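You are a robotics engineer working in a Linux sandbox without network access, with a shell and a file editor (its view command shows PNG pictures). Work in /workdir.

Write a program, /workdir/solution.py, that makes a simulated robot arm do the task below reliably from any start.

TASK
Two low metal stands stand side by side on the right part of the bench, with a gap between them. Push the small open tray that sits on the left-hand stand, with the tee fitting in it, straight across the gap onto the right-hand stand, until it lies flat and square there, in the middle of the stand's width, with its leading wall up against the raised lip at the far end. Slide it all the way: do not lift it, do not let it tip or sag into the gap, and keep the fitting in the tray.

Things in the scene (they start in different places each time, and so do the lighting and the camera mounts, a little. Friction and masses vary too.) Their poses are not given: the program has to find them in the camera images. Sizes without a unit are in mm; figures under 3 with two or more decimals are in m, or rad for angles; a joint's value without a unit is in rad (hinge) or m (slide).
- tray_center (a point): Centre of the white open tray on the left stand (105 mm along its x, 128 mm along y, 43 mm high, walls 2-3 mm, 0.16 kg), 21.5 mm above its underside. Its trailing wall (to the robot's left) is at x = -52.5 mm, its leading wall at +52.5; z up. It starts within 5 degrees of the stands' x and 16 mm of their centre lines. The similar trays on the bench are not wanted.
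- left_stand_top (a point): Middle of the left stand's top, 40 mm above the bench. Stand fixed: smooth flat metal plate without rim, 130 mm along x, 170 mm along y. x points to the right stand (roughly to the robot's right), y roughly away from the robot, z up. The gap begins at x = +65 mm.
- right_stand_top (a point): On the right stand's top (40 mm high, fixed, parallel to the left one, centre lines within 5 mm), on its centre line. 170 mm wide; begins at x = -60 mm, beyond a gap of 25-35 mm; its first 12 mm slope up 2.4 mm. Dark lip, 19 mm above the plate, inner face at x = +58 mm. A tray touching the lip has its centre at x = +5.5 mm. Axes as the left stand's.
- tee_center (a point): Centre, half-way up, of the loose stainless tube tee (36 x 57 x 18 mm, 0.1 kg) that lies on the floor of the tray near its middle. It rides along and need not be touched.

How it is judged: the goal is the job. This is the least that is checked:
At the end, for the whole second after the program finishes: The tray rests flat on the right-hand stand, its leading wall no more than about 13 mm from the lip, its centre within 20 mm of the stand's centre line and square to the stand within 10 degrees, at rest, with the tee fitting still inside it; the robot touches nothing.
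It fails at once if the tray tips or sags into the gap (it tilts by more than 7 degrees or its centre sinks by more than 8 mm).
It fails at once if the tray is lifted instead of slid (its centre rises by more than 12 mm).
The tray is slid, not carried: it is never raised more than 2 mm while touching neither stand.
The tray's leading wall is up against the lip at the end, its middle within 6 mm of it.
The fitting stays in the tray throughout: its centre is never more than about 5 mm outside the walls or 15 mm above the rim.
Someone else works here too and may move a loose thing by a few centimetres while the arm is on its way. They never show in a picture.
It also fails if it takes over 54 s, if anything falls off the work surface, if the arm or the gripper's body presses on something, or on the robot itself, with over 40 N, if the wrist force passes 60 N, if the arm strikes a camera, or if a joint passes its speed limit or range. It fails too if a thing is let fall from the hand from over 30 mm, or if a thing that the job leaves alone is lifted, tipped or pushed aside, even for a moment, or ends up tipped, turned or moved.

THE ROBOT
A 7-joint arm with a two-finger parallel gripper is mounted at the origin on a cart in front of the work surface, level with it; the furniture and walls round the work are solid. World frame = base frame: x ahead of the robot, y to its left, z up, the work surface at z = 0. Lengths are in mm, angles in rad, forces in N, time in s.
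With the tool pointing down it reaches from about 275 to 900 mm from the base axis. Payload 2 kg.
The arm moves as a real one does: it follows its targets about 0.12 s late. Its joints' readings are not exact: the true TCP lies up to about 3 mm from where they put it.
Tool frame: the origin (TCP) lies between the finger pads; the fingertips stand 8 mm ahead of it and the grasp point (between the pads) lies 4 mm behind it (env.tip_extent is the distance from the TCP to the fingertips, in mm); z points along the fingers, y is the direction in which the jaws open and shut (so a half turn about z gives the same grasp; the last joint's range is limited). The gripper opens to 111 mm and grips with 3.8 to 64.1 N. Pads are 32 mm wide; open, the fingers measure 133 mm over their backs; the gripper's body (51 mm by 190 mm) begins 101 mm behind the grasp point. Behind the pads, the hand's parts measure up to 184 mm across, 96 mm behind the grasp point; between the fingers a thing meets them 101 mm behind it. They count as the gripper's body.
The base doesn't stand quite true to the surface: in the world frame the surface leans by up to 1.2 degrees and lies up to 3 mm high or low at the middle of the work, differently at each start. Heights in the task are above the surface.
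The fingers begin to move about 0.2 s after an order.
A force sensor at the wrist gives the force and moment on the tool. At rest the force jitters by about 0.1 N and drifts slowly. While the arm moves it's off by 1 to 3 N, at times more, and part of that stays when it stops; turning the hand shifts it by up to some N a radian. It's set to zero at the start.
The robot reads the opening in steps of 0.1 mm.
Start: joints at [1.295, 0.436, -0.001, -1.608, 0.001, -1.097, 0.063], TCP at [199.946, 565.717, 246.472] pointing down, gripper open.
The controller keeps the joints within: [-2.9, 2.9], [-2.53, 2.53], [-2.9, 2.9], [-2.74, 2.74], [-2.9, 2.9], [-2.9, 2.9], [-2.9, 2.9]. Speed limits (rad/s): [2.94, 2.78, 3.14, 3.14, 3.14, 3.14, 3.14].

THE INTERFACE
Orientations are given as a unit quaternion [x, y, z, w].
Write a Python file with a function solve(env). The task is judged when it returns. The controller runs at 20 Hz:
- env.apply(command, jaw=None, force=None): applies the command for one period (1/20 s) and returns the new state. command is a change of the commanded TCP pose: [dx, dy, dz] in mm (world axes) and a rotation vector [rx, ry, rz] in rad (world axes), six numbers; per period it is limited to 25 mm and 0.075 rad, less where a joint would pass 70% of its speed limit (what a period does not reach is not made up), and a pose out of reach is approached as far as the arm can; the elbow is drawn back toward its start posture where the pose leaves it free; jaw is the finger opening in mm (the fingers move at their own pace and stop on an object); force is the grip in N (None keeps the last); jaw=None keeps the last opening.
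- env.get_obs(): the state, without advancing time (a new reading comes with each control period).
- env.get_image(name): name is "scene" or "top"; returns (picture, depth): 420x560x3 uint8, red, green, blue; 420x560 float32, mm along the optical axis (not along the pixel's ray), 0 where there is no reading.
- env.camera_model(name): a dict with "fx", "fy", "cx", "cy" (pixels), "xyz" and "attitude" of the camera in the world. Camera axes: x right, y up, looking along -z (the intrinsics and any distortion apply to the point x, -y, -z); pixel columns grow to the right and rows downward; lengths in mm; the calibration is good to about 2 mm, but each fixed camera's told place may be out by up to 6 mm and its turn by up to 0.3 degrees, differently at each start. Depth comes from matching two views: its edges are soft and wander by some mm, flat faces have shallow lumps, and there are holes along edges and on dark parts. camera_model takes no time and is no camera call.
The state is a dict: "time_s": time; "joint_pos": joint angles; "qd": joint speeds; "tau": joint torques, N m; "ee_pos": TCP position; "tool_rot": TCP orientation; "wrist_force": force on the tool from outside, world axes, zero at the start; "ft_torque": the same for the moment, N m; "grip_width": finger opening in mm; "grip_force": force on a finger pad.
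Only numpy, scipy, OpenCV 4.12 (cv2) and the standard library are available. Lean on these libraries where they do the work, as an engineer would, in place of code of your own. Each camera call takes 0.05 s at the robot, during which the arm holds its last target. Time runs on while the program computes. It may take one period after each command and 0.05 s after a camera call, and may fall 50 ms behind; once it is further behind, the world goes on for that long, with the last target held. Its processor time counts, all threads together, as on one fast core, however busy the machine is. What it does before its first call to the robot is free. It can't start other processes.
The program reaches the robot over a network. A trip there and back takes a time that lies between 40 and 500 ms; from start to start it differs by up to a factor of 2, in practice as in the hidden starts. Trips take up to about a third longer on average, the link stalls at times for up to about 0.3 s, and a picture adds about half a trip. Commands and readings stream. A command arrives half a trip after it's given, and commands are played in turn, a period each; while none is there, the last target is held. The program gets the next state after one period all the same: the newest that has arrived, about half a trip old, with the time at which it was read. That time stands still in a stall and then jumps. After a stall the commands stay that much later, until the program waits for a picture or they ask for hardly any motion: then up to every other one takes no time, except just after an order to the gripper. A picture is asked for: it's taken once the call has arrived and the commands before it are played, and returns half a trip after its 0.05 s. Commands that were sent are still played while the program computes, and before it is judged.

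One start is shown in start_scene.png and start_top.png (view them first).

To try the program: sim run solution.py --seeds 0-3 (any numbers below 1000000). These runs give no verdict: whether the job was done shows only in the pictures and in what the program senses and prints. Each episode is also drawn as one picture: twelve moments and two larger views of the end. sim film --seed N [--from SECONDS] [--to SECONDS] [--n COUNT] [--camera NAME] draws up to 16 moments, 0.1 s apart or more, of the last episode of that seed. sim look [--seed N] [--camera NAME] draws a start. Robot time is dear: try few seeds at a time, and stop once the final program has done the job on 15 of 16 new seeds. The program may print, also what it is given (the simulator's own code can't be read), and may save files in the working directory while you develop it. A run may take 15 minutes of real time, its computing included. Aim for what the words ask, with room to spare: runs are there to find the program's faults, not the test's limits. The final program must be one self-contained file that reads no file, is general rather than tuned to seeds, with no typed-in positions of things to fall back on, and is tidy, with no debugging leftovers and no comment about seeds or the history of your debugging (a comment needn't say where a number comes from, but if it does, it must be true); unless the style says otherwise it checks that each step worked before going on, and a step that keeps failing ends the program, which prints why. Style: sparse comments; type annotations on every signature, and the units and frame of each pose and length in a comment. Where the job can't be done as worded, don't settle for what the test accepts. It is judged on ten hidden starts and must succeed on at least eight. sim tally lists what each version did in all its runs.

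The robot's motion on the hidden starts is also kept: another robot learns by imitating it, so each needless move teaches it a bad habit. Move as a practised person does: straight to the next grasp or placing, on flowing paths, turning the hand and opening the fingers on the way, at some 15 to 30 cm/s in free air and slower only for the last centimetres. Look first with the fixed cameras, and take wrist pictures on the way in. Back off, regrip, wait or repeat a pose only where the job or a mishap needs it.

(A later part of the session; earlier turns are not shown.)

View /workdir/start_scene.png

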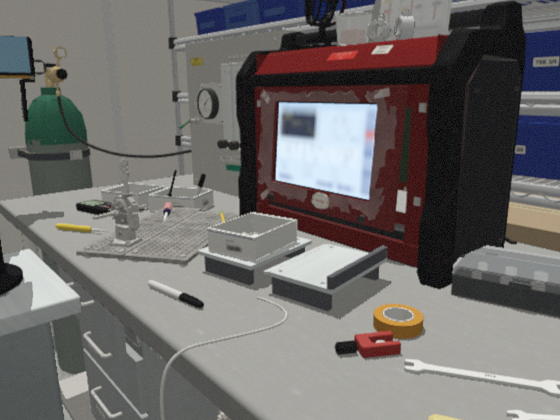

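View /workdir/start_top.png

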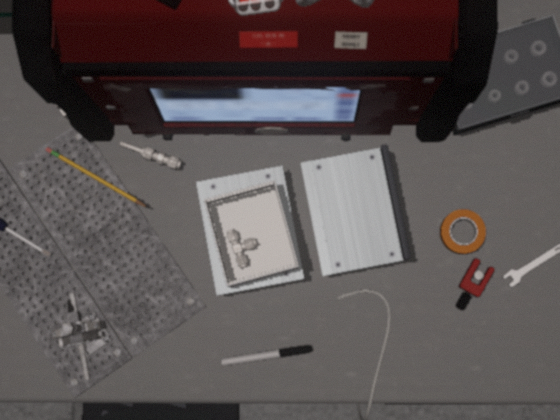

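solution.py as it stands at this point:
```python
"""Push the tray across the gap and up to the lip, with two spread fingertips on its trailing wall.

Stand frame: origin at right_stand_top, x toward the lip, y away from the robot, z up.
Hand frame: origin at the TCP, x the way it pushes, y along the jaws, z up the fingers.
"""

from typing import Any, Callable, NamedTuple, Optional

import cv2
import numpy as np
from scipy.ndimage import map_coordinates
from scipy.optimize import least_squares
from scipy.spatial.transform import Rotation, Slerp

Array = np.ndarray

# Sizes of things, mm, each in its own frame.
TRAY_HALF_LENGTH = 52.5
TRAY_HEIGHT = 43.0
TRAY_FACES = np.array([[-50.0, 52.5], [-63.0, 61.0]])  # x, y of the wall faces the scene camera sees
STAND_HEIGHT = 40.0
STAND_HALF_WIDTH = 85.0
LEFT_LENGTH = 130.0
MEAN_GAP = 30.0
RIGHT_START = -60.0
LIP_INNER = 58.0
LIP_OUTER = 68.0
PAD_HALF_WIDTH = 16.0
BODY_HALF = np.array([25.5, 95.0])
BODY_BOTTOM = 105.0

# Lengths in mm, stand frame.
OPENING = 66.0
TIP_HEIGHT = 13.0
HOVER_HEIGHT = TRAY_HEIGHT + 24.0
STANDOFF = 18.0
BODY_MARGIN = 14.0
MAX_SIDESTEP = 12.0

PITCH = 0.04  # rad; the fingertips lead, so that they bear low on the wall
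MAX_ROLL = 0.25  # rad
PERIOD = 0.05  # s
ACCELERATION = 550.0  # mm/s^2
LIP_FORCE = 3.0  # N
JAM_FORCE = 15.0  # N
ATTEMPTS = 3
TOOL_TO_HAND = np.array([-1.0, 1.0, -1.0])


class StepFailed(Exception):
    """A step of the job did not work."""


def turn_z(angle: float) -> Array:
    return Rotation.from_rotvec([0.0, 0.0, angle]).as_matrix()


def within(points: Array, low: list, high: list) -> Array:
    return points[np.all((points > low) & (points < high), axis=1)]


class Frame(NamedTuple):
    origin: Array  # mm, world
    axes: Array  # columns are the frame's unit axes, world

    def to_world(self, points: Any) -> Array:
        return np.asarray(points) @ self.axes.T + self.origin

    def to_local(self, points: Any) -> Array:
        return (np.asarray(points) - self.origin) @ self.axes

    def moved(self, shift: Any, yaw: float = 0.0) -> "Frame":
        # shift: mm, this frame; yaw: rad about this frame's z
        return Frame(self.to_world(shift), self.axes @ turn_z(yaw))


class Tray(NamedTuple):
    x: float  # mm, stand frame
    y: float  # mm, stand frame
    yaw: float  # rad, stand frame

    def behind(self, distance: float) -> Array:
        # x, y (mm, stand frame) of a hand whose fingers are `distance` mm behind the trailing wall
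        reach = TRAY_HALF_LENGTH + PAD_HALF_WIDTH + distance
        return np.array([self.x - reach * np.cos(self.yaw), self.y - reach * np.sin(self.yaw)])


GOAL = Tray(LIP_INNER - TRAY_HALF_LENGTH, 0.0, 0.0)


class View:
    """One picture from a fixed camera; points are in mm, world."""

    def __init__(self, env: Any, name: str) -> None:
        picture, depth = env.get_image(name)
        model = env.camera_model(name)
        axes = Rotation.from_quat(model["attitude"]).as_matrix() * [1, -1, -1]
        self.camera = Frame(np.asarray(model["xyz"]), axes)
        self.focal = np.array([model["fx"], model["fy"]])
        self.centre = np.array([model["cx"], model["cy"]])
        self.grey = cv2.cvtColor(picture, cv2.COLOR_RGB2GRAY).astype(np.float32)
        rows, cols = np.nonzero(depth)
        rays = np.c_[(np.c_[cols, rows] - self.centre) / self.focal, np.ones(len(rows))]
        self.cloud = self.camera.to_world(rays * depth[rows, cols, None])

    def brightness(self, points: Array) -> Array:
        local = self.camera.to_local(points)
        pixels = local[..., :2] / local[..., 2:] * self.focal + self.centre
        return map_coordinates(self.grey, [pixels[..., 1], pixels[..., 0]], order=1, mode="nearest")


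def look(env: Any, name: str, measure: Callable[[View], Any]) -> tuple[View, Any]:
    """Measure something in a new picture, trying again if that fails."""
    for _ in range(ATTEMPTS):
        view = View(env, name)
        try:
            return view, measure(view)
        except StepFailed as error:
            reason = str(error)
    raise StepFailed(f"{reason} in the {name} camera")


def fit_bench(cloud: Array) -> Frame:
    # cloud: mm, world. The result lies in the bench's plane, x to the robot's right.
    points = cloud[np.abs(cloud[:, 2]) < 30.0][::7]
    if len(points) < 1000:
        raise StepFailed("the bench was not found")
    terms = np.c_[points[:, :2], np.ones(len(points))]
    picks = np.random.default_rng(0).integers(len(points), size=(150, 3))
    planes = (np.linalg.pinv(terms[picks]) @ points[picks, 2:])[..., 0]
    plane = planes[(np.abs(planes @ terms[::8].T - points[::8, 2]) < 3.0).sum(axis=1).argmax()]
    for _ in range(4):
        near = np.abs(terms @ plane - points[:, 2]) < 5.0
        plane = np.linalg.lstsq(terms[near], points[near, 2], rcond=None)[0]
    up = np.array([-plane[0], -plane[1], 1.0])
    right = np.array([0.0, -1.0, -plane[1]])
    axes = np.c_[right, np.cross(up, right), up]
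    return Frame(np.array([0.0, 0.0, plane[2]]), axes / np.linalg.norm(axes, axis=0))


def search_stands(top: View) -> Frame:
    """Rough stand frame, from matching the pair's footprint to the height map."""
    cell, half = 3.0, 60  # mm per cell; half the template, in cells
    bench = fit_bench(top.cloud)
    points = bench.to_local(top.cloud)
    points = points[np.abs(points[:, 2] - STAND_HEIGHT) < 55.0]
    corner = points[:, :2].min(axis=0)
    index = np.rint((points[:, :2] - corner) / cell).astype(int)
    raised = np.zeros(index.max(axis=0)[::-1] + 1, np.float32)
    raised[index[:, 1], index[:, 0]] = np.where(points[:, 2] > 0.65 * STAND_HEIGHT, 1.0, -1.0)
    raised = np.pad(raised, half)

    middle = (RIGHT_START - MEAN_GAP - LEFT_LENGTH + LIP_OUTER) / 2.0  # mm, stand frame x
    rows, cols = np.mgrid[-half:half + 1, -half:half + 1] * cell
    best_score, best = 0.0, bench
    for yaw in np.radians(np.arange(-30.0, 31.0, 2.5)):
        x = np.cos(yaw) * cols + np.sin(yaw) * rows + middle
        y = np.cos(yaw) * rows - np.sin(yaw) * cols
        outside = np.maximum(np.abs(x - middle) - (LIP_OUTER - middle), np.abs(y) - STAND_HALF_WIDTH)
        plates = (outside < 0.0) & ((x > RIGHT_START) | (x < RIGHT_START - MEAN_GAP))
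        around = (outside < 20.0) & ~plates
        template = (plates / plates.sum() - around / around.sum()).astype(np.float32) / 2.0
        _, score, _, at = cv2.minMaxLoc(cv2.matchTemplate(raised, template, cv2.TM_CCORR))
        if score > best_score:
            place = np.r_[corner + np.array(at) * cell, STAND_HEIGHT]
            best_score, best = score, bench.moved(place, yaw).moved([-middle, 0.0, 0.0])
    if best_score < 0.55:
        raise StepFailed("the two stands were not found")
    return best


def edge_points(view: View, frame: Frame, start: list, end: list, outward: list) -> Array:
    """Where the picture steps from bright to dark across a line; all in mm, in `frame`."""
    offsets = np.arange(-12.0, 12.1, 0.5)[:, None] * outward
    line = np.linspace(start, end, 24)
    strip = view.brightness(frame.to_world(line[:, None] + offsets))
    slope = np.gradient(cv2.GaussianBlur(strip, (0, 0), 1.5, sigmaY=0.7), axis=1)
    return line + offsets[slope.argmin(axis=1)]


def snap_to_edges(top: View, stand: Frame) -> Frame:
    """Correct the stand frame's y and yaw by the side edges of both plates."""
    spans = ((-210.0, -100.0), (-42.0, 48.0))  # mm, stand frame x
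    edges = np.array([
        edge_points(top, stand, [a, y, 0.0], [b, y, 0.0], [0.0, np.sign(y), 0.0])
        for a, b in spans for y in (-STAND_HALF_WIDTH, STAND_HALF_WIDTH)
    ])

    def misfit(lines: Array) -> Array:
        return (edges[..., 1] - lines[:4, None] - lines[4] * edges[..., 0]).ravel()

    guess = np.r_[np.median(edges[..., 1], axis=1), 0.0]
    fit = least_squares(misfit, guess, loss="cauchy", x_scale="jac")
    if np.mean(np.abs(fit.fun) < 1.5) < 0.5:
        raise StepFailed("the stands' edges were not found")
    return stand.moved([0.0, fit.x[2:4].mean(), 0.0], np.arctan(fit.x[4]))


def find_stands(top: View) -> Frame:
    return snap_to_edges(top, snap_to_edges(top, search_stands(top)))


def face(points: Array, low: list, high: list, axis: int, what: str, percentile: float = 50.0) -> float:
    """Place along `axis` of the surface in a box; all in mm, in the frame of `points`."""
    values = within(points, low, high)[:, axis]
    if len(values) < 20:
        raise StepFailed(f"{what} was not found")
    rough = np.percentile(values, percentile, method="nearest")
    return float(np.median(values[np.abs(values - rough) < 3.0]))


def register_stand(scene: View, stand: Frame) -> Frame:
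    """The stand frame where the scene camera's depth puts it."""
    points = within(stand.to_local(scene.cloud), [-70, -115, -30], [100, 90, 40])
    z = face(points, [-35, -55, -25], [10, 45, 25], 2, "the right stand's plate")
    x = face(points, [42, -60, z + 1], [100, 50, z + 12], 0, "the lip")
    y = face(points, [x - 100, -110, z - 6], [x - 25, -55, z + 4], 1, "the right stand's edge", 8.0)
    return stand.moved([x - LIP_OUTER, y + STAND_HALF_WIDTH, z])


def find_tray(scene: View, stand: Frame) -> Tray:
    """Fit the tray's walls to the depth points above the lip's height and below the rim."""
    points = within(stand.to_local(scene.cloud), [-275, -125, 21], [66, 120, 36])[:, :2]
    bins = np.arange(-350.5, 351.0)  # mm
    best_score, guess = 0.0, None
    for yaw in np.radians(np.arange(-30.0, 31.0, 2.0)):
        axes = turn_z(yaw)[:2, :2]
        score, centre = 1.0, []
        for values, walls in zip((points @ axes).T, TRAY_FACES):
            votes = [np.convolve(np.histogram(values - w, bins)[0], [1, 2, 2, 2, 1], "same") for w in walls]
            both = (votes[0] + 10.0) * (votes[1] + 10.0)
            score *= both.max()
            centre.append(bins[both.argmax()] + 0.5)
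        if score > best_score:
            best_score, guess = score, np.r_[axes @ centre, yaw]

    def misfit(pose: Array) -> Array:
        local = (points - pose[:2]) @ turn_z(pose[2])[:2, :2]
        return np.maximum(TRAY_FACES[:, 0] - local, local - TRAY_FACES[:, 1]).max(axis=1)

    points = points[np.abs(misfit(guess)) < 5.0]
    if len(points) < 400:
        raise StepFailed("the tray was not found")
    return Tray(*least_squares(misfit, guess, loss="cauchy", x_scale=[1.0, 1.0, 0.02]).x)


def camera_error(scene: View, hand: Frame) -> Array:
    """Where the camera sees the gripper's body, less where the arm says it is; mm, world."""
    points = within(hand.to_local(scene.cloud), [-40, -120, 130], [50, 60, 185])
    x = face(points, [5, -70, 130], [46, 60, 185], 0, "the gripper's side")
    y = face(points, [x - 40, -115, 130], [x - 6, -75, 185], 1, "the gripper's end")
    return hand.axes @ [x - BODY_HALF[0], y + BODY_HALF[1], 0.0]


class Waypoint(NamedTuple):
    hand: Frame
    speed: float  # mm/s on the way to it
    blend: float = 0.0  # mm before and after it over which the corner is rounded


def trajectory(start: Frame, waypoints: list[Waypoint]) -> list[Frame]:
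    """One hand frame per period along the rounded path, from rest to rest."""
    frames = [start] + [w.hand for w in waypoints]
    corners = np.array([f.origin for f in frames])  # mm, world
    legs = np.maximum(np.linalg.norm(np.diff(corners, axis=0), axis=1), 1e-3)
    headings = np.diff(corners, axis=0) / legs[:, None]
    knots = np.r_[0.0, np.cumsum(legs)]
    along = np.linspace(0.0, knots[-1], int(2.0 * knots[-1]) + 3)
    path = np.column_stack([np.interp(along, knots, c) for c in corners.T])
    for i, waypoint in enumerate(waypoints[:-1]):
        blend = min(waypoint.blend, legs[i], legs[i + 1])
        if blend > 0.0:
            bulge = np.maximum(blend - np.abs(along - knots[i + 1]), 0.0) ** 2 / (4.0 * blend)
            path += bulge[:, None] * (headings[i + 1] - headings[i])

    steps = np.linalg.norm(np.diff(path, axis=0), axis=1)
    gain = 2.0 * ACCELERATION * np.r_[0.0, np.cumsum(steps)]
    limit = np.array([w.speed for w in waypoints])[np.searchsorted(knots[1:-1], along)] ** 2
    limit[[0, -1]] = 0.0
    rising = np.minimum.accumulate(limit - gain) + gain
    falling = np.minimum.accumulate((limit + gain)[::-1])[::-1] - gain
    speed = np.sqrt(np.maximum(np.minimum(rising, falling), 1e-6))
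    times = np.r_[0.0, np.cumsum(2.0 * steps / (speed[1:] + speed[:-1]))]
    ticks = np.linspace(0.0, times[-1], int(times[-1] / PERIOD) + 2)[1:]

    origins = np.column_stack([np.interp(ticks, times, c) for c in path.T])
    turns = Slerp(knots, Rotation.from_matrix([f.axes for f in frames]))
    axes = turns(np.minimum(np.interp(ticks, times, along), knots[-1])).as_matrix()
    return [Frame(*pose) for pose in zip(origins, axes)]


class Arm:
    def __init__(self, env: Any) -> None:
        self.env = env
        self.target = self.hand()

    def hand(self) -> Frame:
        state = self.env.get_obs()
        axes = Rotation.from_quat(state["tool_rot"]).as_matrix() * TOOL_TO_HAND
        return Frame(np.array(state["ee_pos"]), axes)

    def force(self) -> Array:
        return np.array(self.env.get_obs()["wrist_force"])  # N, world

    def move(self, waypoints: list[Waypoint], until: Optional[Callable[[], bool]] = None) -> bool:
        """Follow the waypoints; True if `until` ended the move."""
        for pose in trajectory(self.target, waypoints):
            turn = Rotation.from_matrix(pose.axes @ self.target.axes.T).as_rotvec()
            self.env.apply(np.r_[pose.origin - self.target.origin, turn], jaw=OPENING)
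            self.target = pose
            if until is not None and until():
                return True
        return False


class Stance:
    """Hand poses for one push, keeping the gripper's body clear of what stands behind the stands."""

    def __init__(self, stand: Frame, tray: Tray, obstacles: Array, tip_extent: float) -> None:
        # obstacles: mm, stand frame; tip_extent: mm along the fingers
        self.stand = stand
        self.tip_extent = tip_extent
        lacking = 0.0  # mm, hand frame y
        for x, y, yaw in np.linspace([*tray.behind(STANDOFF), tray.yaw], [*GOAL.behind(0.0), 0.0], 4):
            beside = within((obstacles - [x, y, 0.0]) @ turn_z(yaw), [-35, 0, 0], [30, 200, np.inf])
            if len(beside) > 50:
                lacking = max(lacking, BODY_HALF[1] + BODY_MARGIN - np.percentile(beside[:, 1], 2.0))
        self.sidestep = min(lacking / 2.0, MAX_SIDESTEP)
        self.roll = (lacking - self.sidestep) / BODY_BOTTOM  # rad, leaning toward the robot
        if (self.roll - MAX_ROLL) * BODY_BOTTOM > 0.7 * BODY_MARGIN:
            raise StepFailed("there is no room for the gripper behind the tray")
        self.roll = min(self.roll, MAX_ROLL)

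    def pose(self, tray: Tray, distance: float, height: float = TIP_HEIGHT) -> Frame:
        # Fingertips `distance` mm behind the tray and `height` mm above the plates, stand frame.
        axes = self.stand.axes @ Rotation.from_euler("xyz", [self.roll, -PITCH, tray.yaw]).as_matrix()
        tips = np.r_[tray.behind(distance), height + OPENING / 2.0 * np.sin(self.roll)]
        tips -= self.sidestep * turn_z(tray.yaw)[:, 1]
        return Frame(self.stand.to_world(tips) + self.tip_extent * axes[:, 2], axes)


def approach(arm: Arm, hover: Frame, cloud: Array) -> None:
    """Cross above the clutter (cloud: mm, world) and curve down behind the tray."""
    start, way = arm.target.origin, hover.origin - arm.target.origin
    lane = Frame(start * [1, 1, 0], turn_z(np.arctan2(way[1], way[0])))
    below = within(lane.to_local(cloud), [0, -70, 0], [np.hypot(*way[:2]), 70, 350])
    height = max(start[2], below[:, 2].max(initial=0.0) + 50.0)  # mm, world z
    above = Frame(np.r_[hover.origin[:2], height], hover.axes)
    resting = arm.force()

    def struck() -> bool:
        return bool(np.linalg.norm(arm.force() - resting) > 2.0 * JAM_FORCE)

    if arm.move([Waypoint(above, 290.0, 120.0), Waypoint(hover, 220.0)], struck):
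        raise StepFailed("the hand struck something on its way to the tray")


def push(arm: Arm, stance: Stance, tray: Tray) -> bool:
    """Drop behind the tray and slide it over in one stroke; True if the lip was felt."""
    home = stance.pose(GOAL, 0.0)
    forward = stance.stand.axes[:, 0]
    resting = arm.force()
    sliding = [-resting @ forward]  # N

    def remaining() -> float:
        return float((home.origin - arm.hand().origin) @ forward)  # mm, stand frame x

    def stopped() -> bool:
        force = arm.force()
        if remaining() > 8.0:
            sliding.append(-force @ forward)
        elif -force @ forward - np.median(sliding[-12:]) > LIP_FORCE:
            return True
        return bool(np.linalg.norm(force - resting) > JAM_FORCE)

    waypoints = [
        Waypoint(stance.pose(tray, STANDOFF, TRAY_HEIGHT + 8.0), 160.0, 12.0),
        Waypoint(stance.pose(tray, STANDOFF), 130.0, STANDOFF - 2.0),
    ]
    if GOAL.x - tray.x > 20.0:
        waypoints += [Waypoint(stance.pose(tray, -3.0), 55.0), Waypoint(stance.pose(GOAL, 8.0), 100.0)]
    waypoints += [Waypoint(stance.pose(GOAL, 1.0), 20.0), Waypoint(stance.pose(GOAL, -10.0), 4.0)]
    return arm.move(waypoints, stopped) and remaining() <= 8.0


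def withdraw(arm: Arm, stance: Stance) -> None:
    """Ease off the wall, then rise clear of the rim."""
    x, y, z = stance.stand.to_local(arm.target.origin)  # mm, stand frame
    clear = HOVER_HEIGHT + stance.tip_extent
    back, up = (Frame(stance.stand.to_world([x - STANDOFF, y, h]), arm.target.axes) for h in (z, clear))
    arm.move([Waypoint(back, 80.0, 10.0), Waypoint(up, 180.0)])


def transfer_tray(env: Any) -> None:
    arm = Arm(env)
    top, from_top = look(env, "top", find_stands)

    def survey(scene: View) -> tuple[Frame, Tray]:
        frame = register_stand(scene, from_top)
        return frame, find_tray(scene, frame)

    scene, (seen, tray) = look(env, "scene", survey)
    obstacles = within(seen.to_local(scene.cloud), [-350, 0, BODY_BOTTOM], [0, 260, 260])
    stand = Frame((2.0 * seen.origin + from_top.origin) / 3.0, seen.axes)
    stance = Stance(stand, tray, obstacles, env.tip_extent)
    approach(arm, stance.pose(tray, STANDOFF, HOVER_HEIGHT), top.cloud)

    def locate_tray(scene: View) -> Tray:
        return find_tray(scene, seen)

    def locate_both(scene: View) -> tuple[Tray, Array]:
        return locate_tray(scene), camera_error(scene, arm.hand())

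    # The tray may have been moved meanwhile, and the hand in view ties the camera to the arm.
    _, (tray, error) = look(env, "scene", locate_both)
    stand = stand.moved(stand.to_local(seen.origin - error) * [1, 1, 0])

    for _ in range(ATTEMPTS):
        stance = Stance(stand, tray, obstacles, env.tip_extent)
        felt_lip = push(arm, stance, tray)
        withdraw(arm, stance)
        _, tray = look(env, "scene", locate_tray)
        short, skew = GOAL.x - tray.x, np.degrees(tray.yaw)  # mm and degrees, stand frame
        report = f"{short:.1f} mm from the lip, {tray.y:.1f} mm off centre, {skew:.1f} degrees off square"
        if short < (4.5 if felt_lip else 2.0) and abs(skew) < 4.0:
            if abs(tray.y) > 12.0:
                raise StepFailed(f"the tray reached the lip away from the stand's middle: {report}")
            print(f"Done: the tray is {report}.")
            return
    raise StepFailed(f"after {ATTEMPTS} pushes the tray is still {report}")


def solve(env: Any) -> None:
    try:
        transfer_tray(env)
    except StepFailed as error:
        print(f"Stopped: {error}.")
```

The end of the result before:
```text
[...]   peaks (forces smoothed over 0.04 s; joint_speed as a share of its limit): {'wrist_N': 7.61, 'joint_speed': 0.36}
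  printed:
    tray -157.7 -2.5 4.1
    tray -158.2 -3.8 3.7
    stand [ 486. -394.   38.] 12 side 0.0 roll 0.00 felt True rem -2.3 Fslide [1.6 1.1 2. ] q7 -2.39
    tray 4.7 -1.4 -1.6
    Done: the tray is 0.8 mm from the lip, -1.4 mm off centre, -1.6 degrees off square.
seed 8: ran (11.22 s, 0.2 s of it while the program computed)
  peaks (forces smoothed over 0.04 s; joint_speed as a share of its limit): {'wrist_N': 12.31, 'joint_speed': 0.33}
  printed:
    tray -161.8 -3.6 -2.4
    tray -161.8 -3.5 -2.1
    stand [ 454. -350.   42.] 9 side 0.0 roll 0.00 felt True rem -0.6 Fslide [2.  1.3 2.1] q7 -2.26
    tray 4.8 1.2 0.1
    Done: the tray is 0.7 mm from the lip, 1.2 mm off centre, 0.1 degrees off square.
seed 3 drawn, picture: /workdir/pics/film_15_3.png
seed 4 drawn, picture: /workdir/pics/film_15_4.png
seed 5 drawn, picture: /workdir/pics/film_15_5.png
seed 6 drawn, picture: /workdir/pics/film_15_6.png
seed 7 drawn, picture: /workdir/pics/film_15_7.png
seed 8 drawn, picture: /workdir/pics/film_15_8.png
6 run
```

```bash
cd /workdir; sim film --seed 7 --from 3.6 --to 11 --n 16 --camera scene; cat > t4.py <<'E'
from solution import *
import pickle,glob,os
np.set_printoptions(suppress=True,linewidth=200,precision=1)
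class E:
    def __init__(s,r):s.r=r
    def get_image(s,n):return s.r[1]
    def camera_model(s,n):return s.r[2]
for f in sorted(glob.glob('data/r_*.pkl'),key=os.path.getmtime):
    log,im,S=pickle.load(open(f,'rb'));S=Frame(*S)
    C=View(E(im[1]),'s').cloud;mach=within(C,[540,-500,110],[700,60,600]);post=within(C,[200,-60,60],[340,40,250])
    res=[]
    for P in(mach,post):
        m=1e9
        for o in log[::2]:
            q=Frame(o['ee_pos'],Rotation.from_quat(o['tool_rot']).as_matrix()*TOOL_TO_HAND).to_local(P)
            for c,h in(([0,0,153],[25.5,95,53]),([0,0,46],[16,o['grip_width']/2+11,54])):
                m=min(m,np.sort(np.linalg.norm(np.maximum(abs(q-c)-h,0),axis=1))[3])
        res.append(m)
    print(f,S.origin,'clear machine/post',np.array(res))
t=np.array([o['time_s'] for o in log]);p=S.to_local([o['ee_pos'] for o in log]);F=np.array([o['wrist_force'] for o in log])@S.axes
print(np.c_[t,p,F][::4])
E
python3 t4.py
```

View /workdir/pics/film_15_7.png

```text
picture: /workdir/pics/part_0_7.png
data/r_330.1.pkl [ 434.  -360.    40.4] clear machine/post [57.8 52.9]
data/r_288.7.pkl [ 443.8 -362.    35.6] clear machine/post [55.8 51.5]
data/r_285.1.pkl [ 460.7 -400.3   36.5] clear machine/post [32.7 76.8]
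data/r_316.2.pkl [ 439.3 -391.6   41.7] clear machine/post [51.9 52.6]
data/r_299.9.pkl [ 485.6 -393.6   38.1] clear machine/post [16.9 59.5]
data/r_296.9.pkl [ 454.  -349.6   42.4] clear machine/post [49.1 68.2]
[[   0.8 -943.7 -107.6  202.5   -0.     0.1    0. ]
 [   1.  -943.7 -107.6  202.4   -0.1   -0.    -0.1]
 [   1.2 -939.8 -107.6  201.7   -0.9    0.2   -0.5]
 [   1.4 -914.6 -103.4  202.4   -0.2   -1.1   -0.6]
 [   1.6 -869.2  -96.3  203.2   -0.7    0.2   -0.4]
 [   1.8 -816.1  -88.   204.1   -0.6    0.4    1.3]
 [   2.  -758.   -79.5  204.    -0.9    0.2   -1.5]
 [   2.2 -706.   -71.7  204.2    0.2    0.3    0.3]
 [   2.2 -706.   -71.7  204.2    0.2    0.3    0.3]
 [   2.6 -634.8  -60.8  204.5   -0.6   -0.2   -0.3]
 [   2.8 -594.7  -55.3  202.7    1.4    1.7   -0.2]
 [   3.  -536.6  -45.8  203.7    1.1   -1.8    1.3]
 [   3.2 -479.9  -37.   204.    -0.2    0.5    0.2]
 [   3.4 -422.6  -28.9  204.1   -0.4   -0.3    1. ]
 [   3.6 -368.4  -20.4  203.9   -0.6   -0.6    1.5]
 [   3.8 -312.7  -11.1  195.7    1.2    1.2   -0.1]
 [   4.  -268.8   -4.9  166.6   -0.6    0.4    1. ]
 [   4.8 -246.3   -1.1   76.2   -0.4    0.3    0.2]
 [   5.  -246.4   -1.3   76.1   -0.3    0.     0.4]
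 [   5.2 -247.4    0.6   68.9   -0.6    0.6    0.2]
 [   5.5 -249.     0.1   43.1   -0.1    0.5   -0.3]
 [   5.7 -244.4   -1.4   23.9    0.1   -0.6   -0.9]
 [   5.8 -233.7   -1.4   21.9    0.     0.2    0.4]
 [   6.  -220.4   -0.    22.4   -0.3   -0.8   -0.1]
 [   6.2 -199.9   -0.4   21.9   -1.    -0.3    1. ]
 [   6.4 -180.8   -0.6   21.7   -0.5   -0.1    0.9]
 [   6.6 -161.    -0.3   21.7   -1.6    0.2    1. ]
 [   6.8 -142.    -0.1   21.7   -0.4   -0.3    0.5]
 [   7.  -120.3   -0.    21.7   -1.8    1.     0.4]
 [   7.2 -100.4    0.1   21.7   -0.5   -0.2   -0.2]
 [   7.5  -80.6    0.2   21.7   -1.    -0.2    0.4]
 [   7.7  -70.1   -0.3   21.4   -1.1    0.     0.5]
 [   7.8  -67.3    0.5   21.8   -1.     0.1   -0.3]
 [   8.1  -64.5    0.5   21.8   -0.8    0.5    0.9]
 [   8.2  -63.7    0.4   21.7   -0.6    0.2    0.7]
 [   8.4  -62.9    0.3   21.7   -1.5    0.4    1. ]
 [   8.7  -62.7    0.2   21.6   -4.7    0.1    4.5]
 [   8.8  -62.6    0.1   21.6   -7.7    0.1    7.9]
 [   9.   -62.7    0.1   21.4   -3.1    0.3    3.6]
 [   9.2  -74.    -0.3   22.5   -0.9   -0.4   -0.8]
 [   9.4  -79.9    0.1   46.9   -0.2   -0.7   -1.6]]
```

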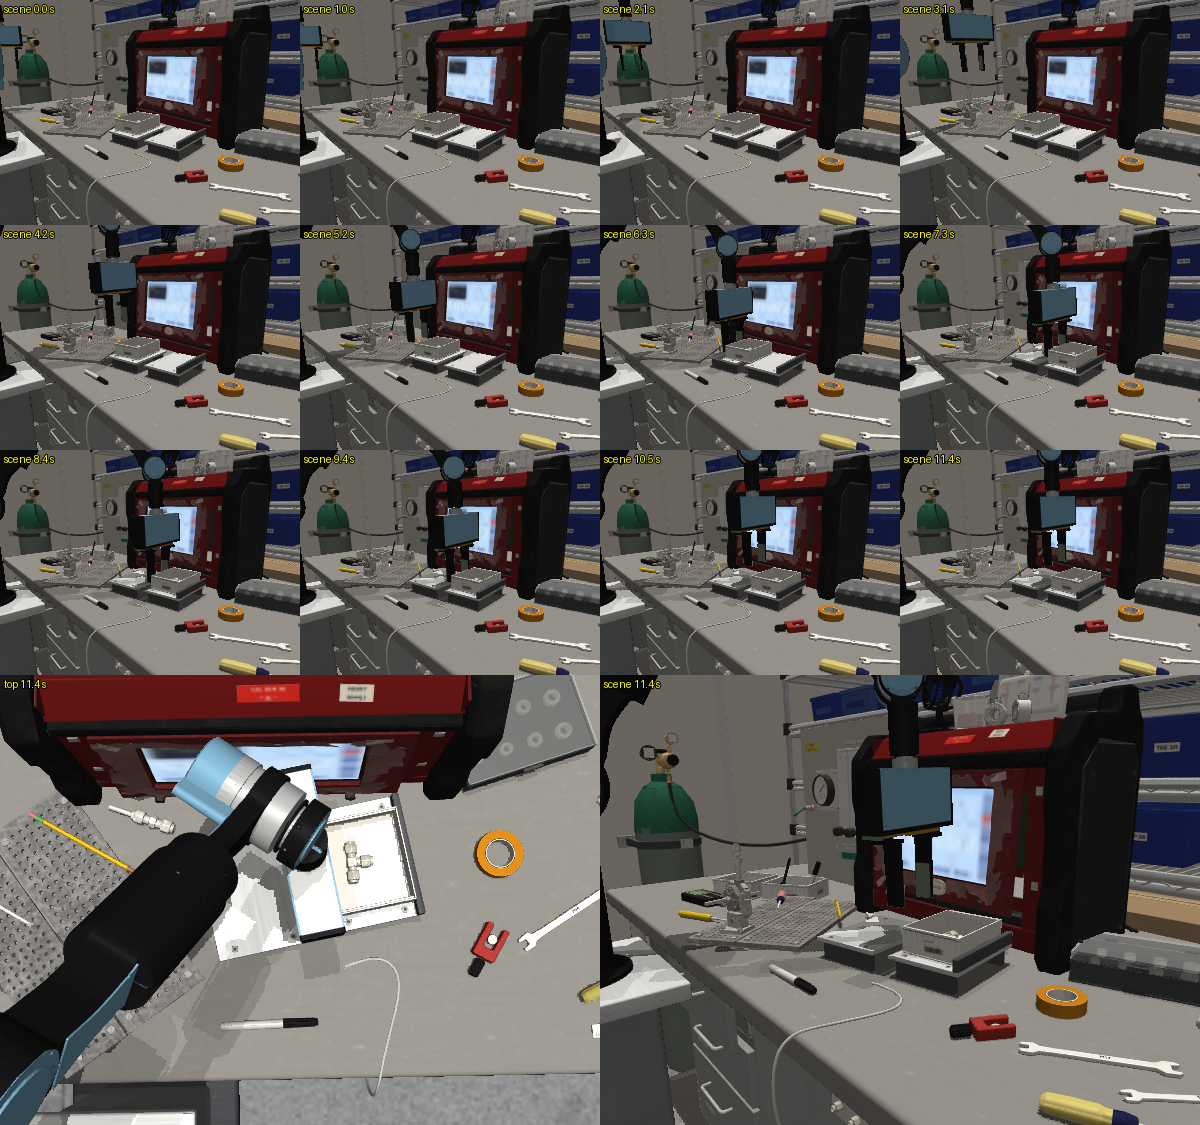

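```bash
cd /workdir; (cat dbg.py; echo "BODY_MARGIN=45.0") > f1.py
(cat dbg.py; cat <<'E'
_f2=find_tray;N=[0,0]
def find_tray(s,st):
    t=_f2(s,st);N[0]+=1
    return Tray(t.x+28,t.y+25,t.yaw-.1) if N[0]==1 else t
_mv=Arm.move
def mv(s,w,until=None):
    N[1]+=1
    if N[1]==2:return _mv(s,w,lambda:G['S'].to_local(s.target.origin)[0]>-95)
    return _mv(s,w,until)
Arm.move=mv
E
) > f2.py; sim run f1.py --seeds 7; sim run f2.py --seeds 6
```

View /workdir/pics/part_0_7.png

```text
seed 7: ran (11.24 s, 0.17 s of it while the program computed)
  peaks (forces smoothed over 0.04 s; joint_speed as a share of its limit): {'wrist_N': 6.49, 'joint_speed': 0.47}
  printed:
    tray -157.7 -2.5 4.1
    tray -159.0 -3.5 3.5
    stand [ 484. -394.   38.] 12 side 12.0 roll 0.13 felt True rem -1.8 Fslide [1.7 1.1 1.9] q7 -2.62
    tray 5.8 -0.7 -0.4
    Done: the tray is -0.3 mm from the lip, -0.7 mm off centre, -0.4 degrees off square.
seed 7 drawn, picture: /workdir/pics/film_16_7.png
1 run
seed 6: ran (14.61 s, 0.17 s of it while the program computed)
  peaks (forces smoothed over 0.04 s; joint_speed as a share of its limit): {'wrist_N': 11.73, 'joint_speed': 0.28}
  printed:
    tray -153.7 -11.4 2.4
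    tray -154.1 -12.3 2.5
    stand [ 439. -391.   42.] -1 side 0.0 roll 0.00 felt False rem 75.5 Fslide [1.9 1.8 1.9] q7 -2.08
    tray -27.5 -2.5 -0.8
    stand [ 439. -391.   42.] -1 side 0.0 roll 0.00 felt True rem -2.1 Fslide [1.4 1.  1.2] q7 -2.13
    tray 4.9 -1.5 -1.0
    Done: the tray is 0.6 mm from the lip, -1.5 mm off centre, -1.0 degrees off square.
seed 6 drawn, picture: /workdir/pics/film_17_6.png
1 run
```

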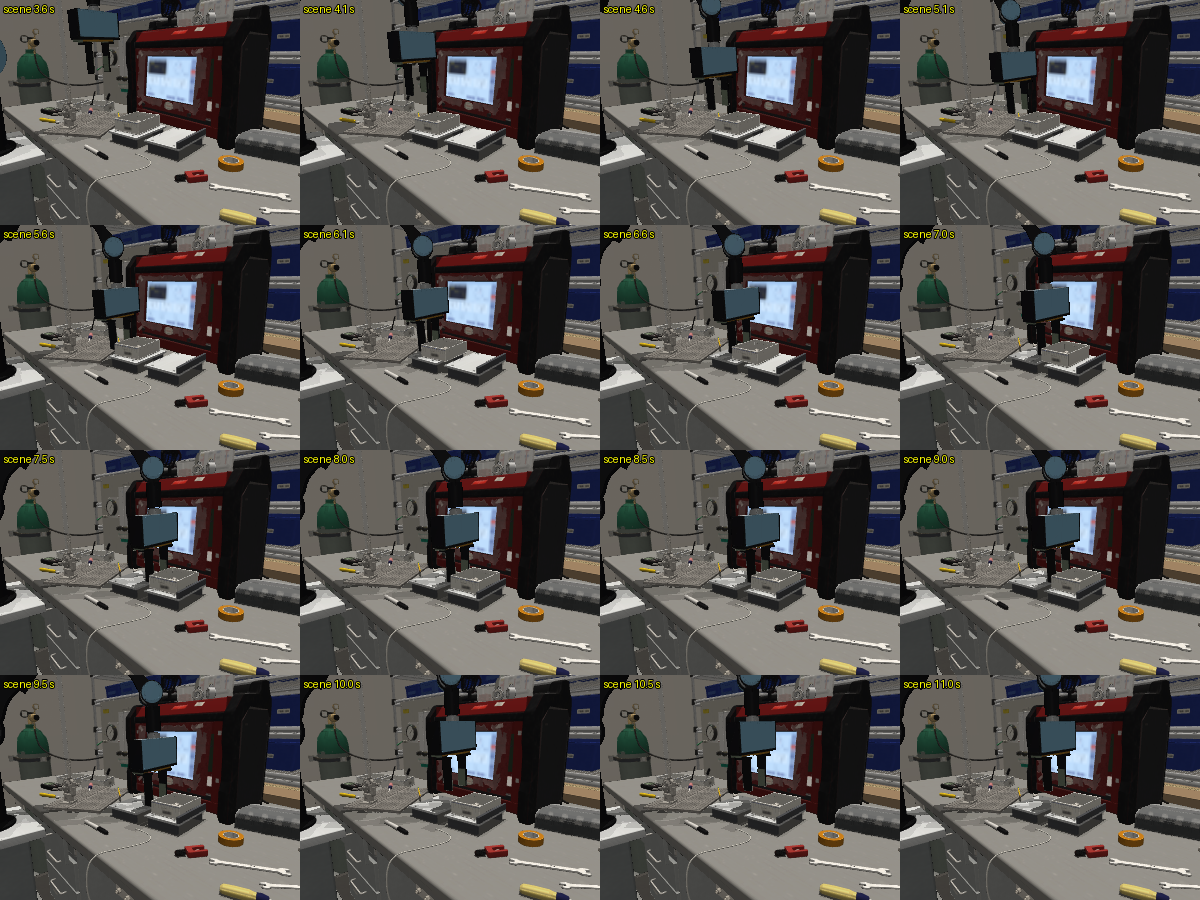

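```bash
cd /workdir; python3 - <<'E'
s=open('solution.py').read()
s=s.replace("MAX_ROLL = 0.25  # rad","MAX_ROLL = 0.14  # rad; leaning uses up the last joint's range")
s=s.replace("""    _, (tray, error) = look(env, "scene", locate_both)
""","""    first_seen = tray
    _, (tray, error) = look(env, "scene", locate_both)
    shift = np.hypot(tray.x - first_seen.x, tray.y - first_seen.y)  # mm, stand frame
    if shift > 5.0:
        print(f"The tray has been moved by {shift:.0f} mm; pushing it from there.")
""")
s=s.replace("    stand = stand.moved(stand.to_local(seen.origin - error) * [1, 1, 0])\n","    stand = stand.moved(stand.to_local(seen.origin - error) * [1, 1, 0])\n")
s=s.replace('''Hand frame: origin at the TCP, x the way it pushes, y along the jaws, z up the fingers.
''','''Hand frame: origin at the TCP, x the way it pushes, y along the jaws, z up the fingers.
Lengths are in mm and angles in rad; every Frame is given in the world frame.
''')
open('solution.py','w').write(s)
E
sim run solution.py --seeds 100-107
```

```text
seed 100: ran (11.38 s, 0.18 s of it while the program computed)
  peaks (forces smoothed over 0.04 s; joint_speed as a share of its limit): {'wrist_N': 12.56, 'joint_speed': 0.32}
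  printed:
    Done: the tray is 1.3 mm from the lip, -1.7 mm off centre, -1.1 degrees off square.
seed 101: ran (11.23 s, 0.12 s of it while the program computed)
  peaks (forces smoothed over 0.04 s; joint_speed as a share of its limit): {'wrist_N': 11.99, 'joint_speed': 0.33}
  printed:
    Done: the tray is 0.7 mm from the lip, -1.3 mm off centre, -0.8 degrees off square.
seed 102: ran (12.61 s, 0.17 s of it while the program computed)
  peaks (forces smoothed over 0.04 s; joint_speed as a share of its limit): {'wrist_N': 10.95, 'joint_speed': 0.31}
  printed:
    Done: the tray is -0.3 mm from the lip, -0.9 mm off centre, -0.6 degrees off square.
seed 103: ran (10.85 s, 0.23 s of it while the program computed)
  peaks (forces smoothed over 0.04 s; joint_speed as a share of its limit): {'wrist_N': 11.46, 'joint_speed': 0.36}
  printed:
    Done: the tray is 0.7 mm from the lip, -1.7 mm off centre, 0.0 degrees off square.
seed 104: ran (10.84 s, 0.14 s of it while the program computed)
  peaks (forces smoothed over 0.04 s; joint_speed as a share of its limit): {'wrist_N': 11.65, 'joint_speed': 0.27}
  printed:
    Done: the tray is 1.4 mm from the lip, 0.5 mm off centre, -0.7 degrees off square.
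seed 105: ran (11.63 s, 0.09 s of it while the program computed)
  peaks (forces smoothed over 0.04 s; joint_speed as a share of its limit): {'wrist_N': 8.71, 'joint_speed': 0.31}
  printed:
    Done: the tray is 1.6 mm from the lip, -2.2 mm off centre, -1.2 degrees off square.
seed 106: ran (11.31 s, 0.12 s of it while the program computed)
  peaks (forces smoothed over 0.04 s; joint_speed as a share of its limit): {'wrist_N': 9.82, 'joint_speed': 0.31}
  printed:
    Done: the tray is -0.8 mm from the lip, -0.6 mm off centre, 0.9 degrees off square.
seed 107: ran (12.01 s, 0.07 s of it while the program computed)
  peaks (forces smoothed over 0.04 s; joint_speed as a share of its limit): {'wrist_N': 13.63, 'joint_speed': 0.31}
  printed:
    Done: the tray is 1.1 mm from the lip, -2.2 mm off centre, -1.2 degrees off square.
seed 100 drawn, picture: /workdir/pics/film_25_100.png
seed 101 drawn, picture: /workdir/pics/film_25_101.png
seed 102 drawn, picture: /workdir/pics/film_25_102.png
seed 103 drawn, picture: /workdir/pics/film_25_103.png
seed 104 drawn, picture: /workdir/pics/film_25_104.png
seed 105 drawn, picture: /workdir/pics/film_25_105.png
seed 106 drawn, picture: /workdir/pics/film_25_106.png
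seed 107 drawn, picture: /workdir/pics/film_25_107.png
8 run
```

```bash
cd /workdir; sim run solution.py --seeds 108-115 | grep -v drawn; python3 -c "
import cv2,glob,numpy as np
I=[cv2.resize(cv2.imread(glob.glob(f'pics/film_*_{s}.png')[0])[675:1125,0:600],(480,360),interpolation=cv2.INTER_AREA) for s in range(100,116)]
cv2.imwrite('pics/ends.png',np.vstack([np.hstack(I[i:i+4]) for i in range(0,16,4)]))"; sim tally
```

View /workdir/pics/ends.png

```text
seed 108: ran (11.0 s, 0.19 s of it while the program computed)
  peaks (forces smoothed over 0.04 s; joint_speed as a share of its limit): {'wrist_N': 12.75, 'joint_speed': 0.32}
  printed:
    Done: the tray is 1.0 mm from the lip, -1.7 mm off centre, -0.2 degrees off square.
seed 109: ran (11.26 s, 0.21 s of it while the program computed)
  peaks (forces smoothed over 0.04 s; joint_speed as a share of its limit): {'wrist_N': 13.49, 'joint_speed': 0.29}
  printed:
    Done: the tray is 0.6 mm from the lip, -0.7 mm off centre, -0.6 degrees off square.
seed 110: ran (11.25 s, 0.21 s of it while the program computed)
  peaks (forces smoothed over 0.04 s; joint_speed as a share of its limit): {'wrist_N': 10.8, 'joint_speed': 0.3}
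  printed:
    Done: the tray is 1.1 mm from the lip, -1.2 mm off centre, -0.7 degrees off square.
seed 111: ran (11.28 s, 0.17 s of it while the program computed)
  peaks (forces smoothed over 0.04 s; joint_speed as a share of its limit): {'wrist_N': 11.31, 'joint_speed': 0.34}
  printed:
    Done: the tray is 1.4 mm from the lip, -2.9 mm off centre, -0.8 degrees off square.
seed 112: ran (10.86 s, 0.15 s of it while the program computed)
  peaks (forces smoothed over 0.04 s; joint_speed as a share of its limit): {'wrist_N': 9.86, 'joint_speed': 0.29}
  printed:
    Done: the tray is 0.7 mm from the lip, -0.5 mm off centre, -0.5 degrees off square.
seed 113: ran (11.31 s, 0.17 s of it while the program computed)
  peaks (forces smoothed over 0.04 s; joint_speed as a share of its limit): {'wrist_N': 9.97, 'joint_speed': 0.29}
  printed:
    Done: the tray is 1.2 mm from the lip, -2.0 mm off centre, -0.5 degrees off square.
seed 114: ran (11.63 s, 0.15 s of it while the program computed)
  peaks (forces smoothed over 0.04 s; joint_speed as a share of its limit): {'wrist_N': 8.4, 'joint_speed': 0.3}
  printed:
    Done: the tray is 0.3 mm from the lip, -0.8 mm off centre, 0.3 degrees off square.
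seed 115: ran (10.48 s, 0.17 s of it while the program computed)
  peaks (forces smoothed over 0.04 s; joint_speed as a share of its limit): {'wrist_N': 9.31, 'joint_speed': 0.31}
  printed:
    Done: the tray is 0.6 mm from the lip, -0.8 mm off centre, 0.1 degrees off square.
8 run
version 1, grab.py: 6 runs, on seeds 0-5; peak wrist force 0 N, highest fall 0 mm, largest shift of a thing to be left alone 0 mm
version 2, e1.py: 3 runs, on seeds 0-2; peak wrist force 18 N, highest fall 0 mm, largest shift of a thing to be left alone 0 mm
version 3, dbg.py: 6 runs, on seeds 3-8; peak wrist force 13 N, highest fall 0 mm, largest shift of a thing to be left alone 0 mm
version 4, f1.py: 1 runs, on seeds 7; peak wrist force 6 N, highest fall 0 mm, largest shift of a thing to be left alone 0 mm
version 5, f2.py: 1 runs, on seeds 6; peak wrist force 12 N, highest fall 0 mm, largest shift of a thing to be left alone 0 mm
version 6, solution.py as it stands: 16 runs, on seeds 100-115; peak wrist force 14 N, highest fall 0 mm, largest shift of a thing to be left alone 0 mm
```

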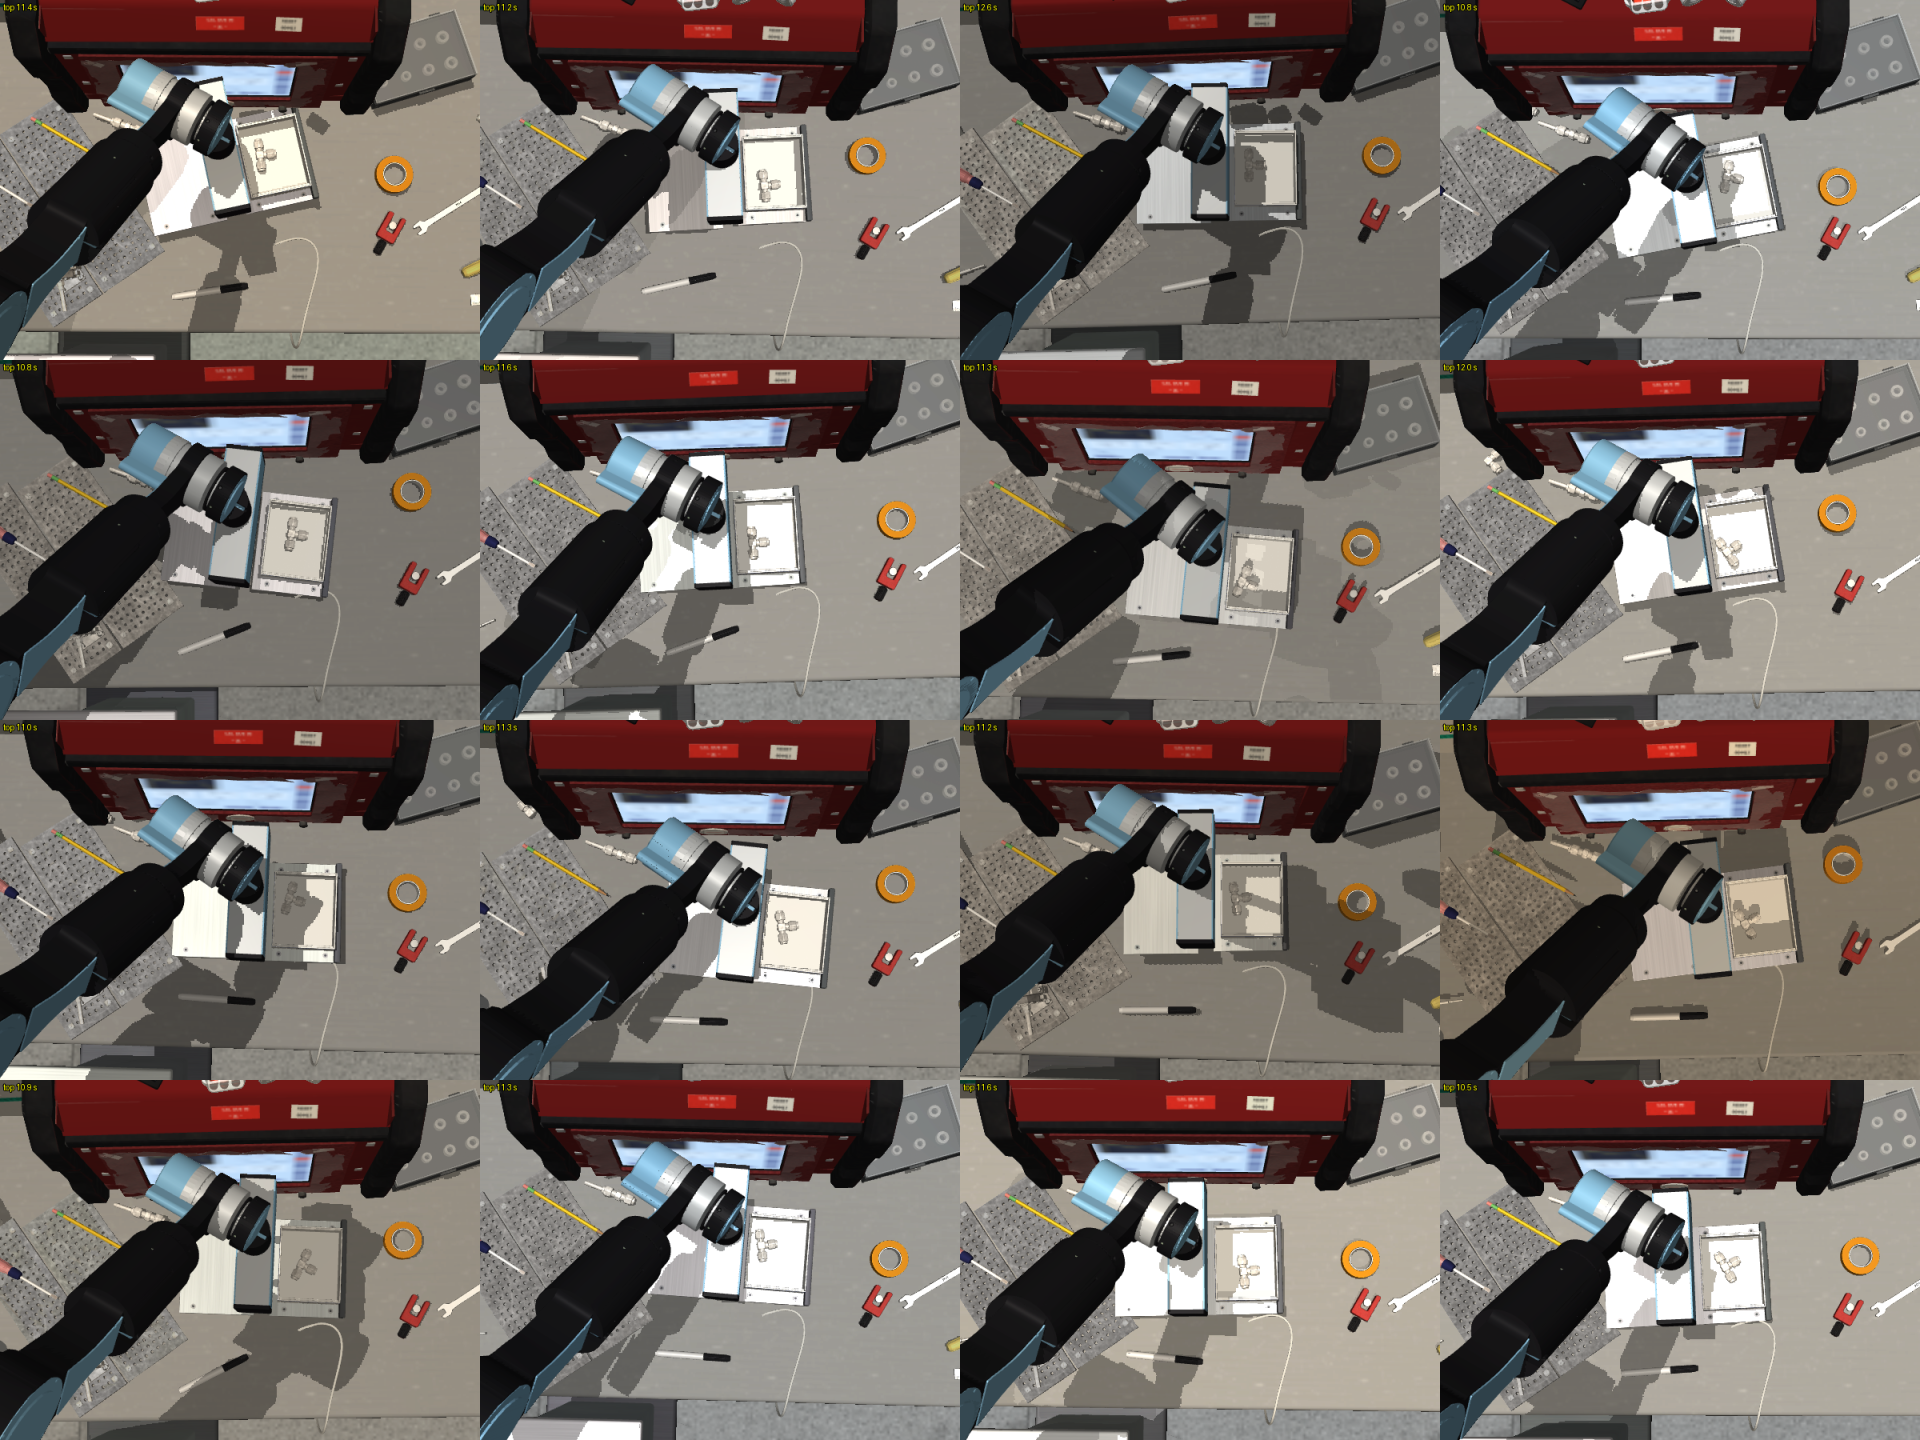

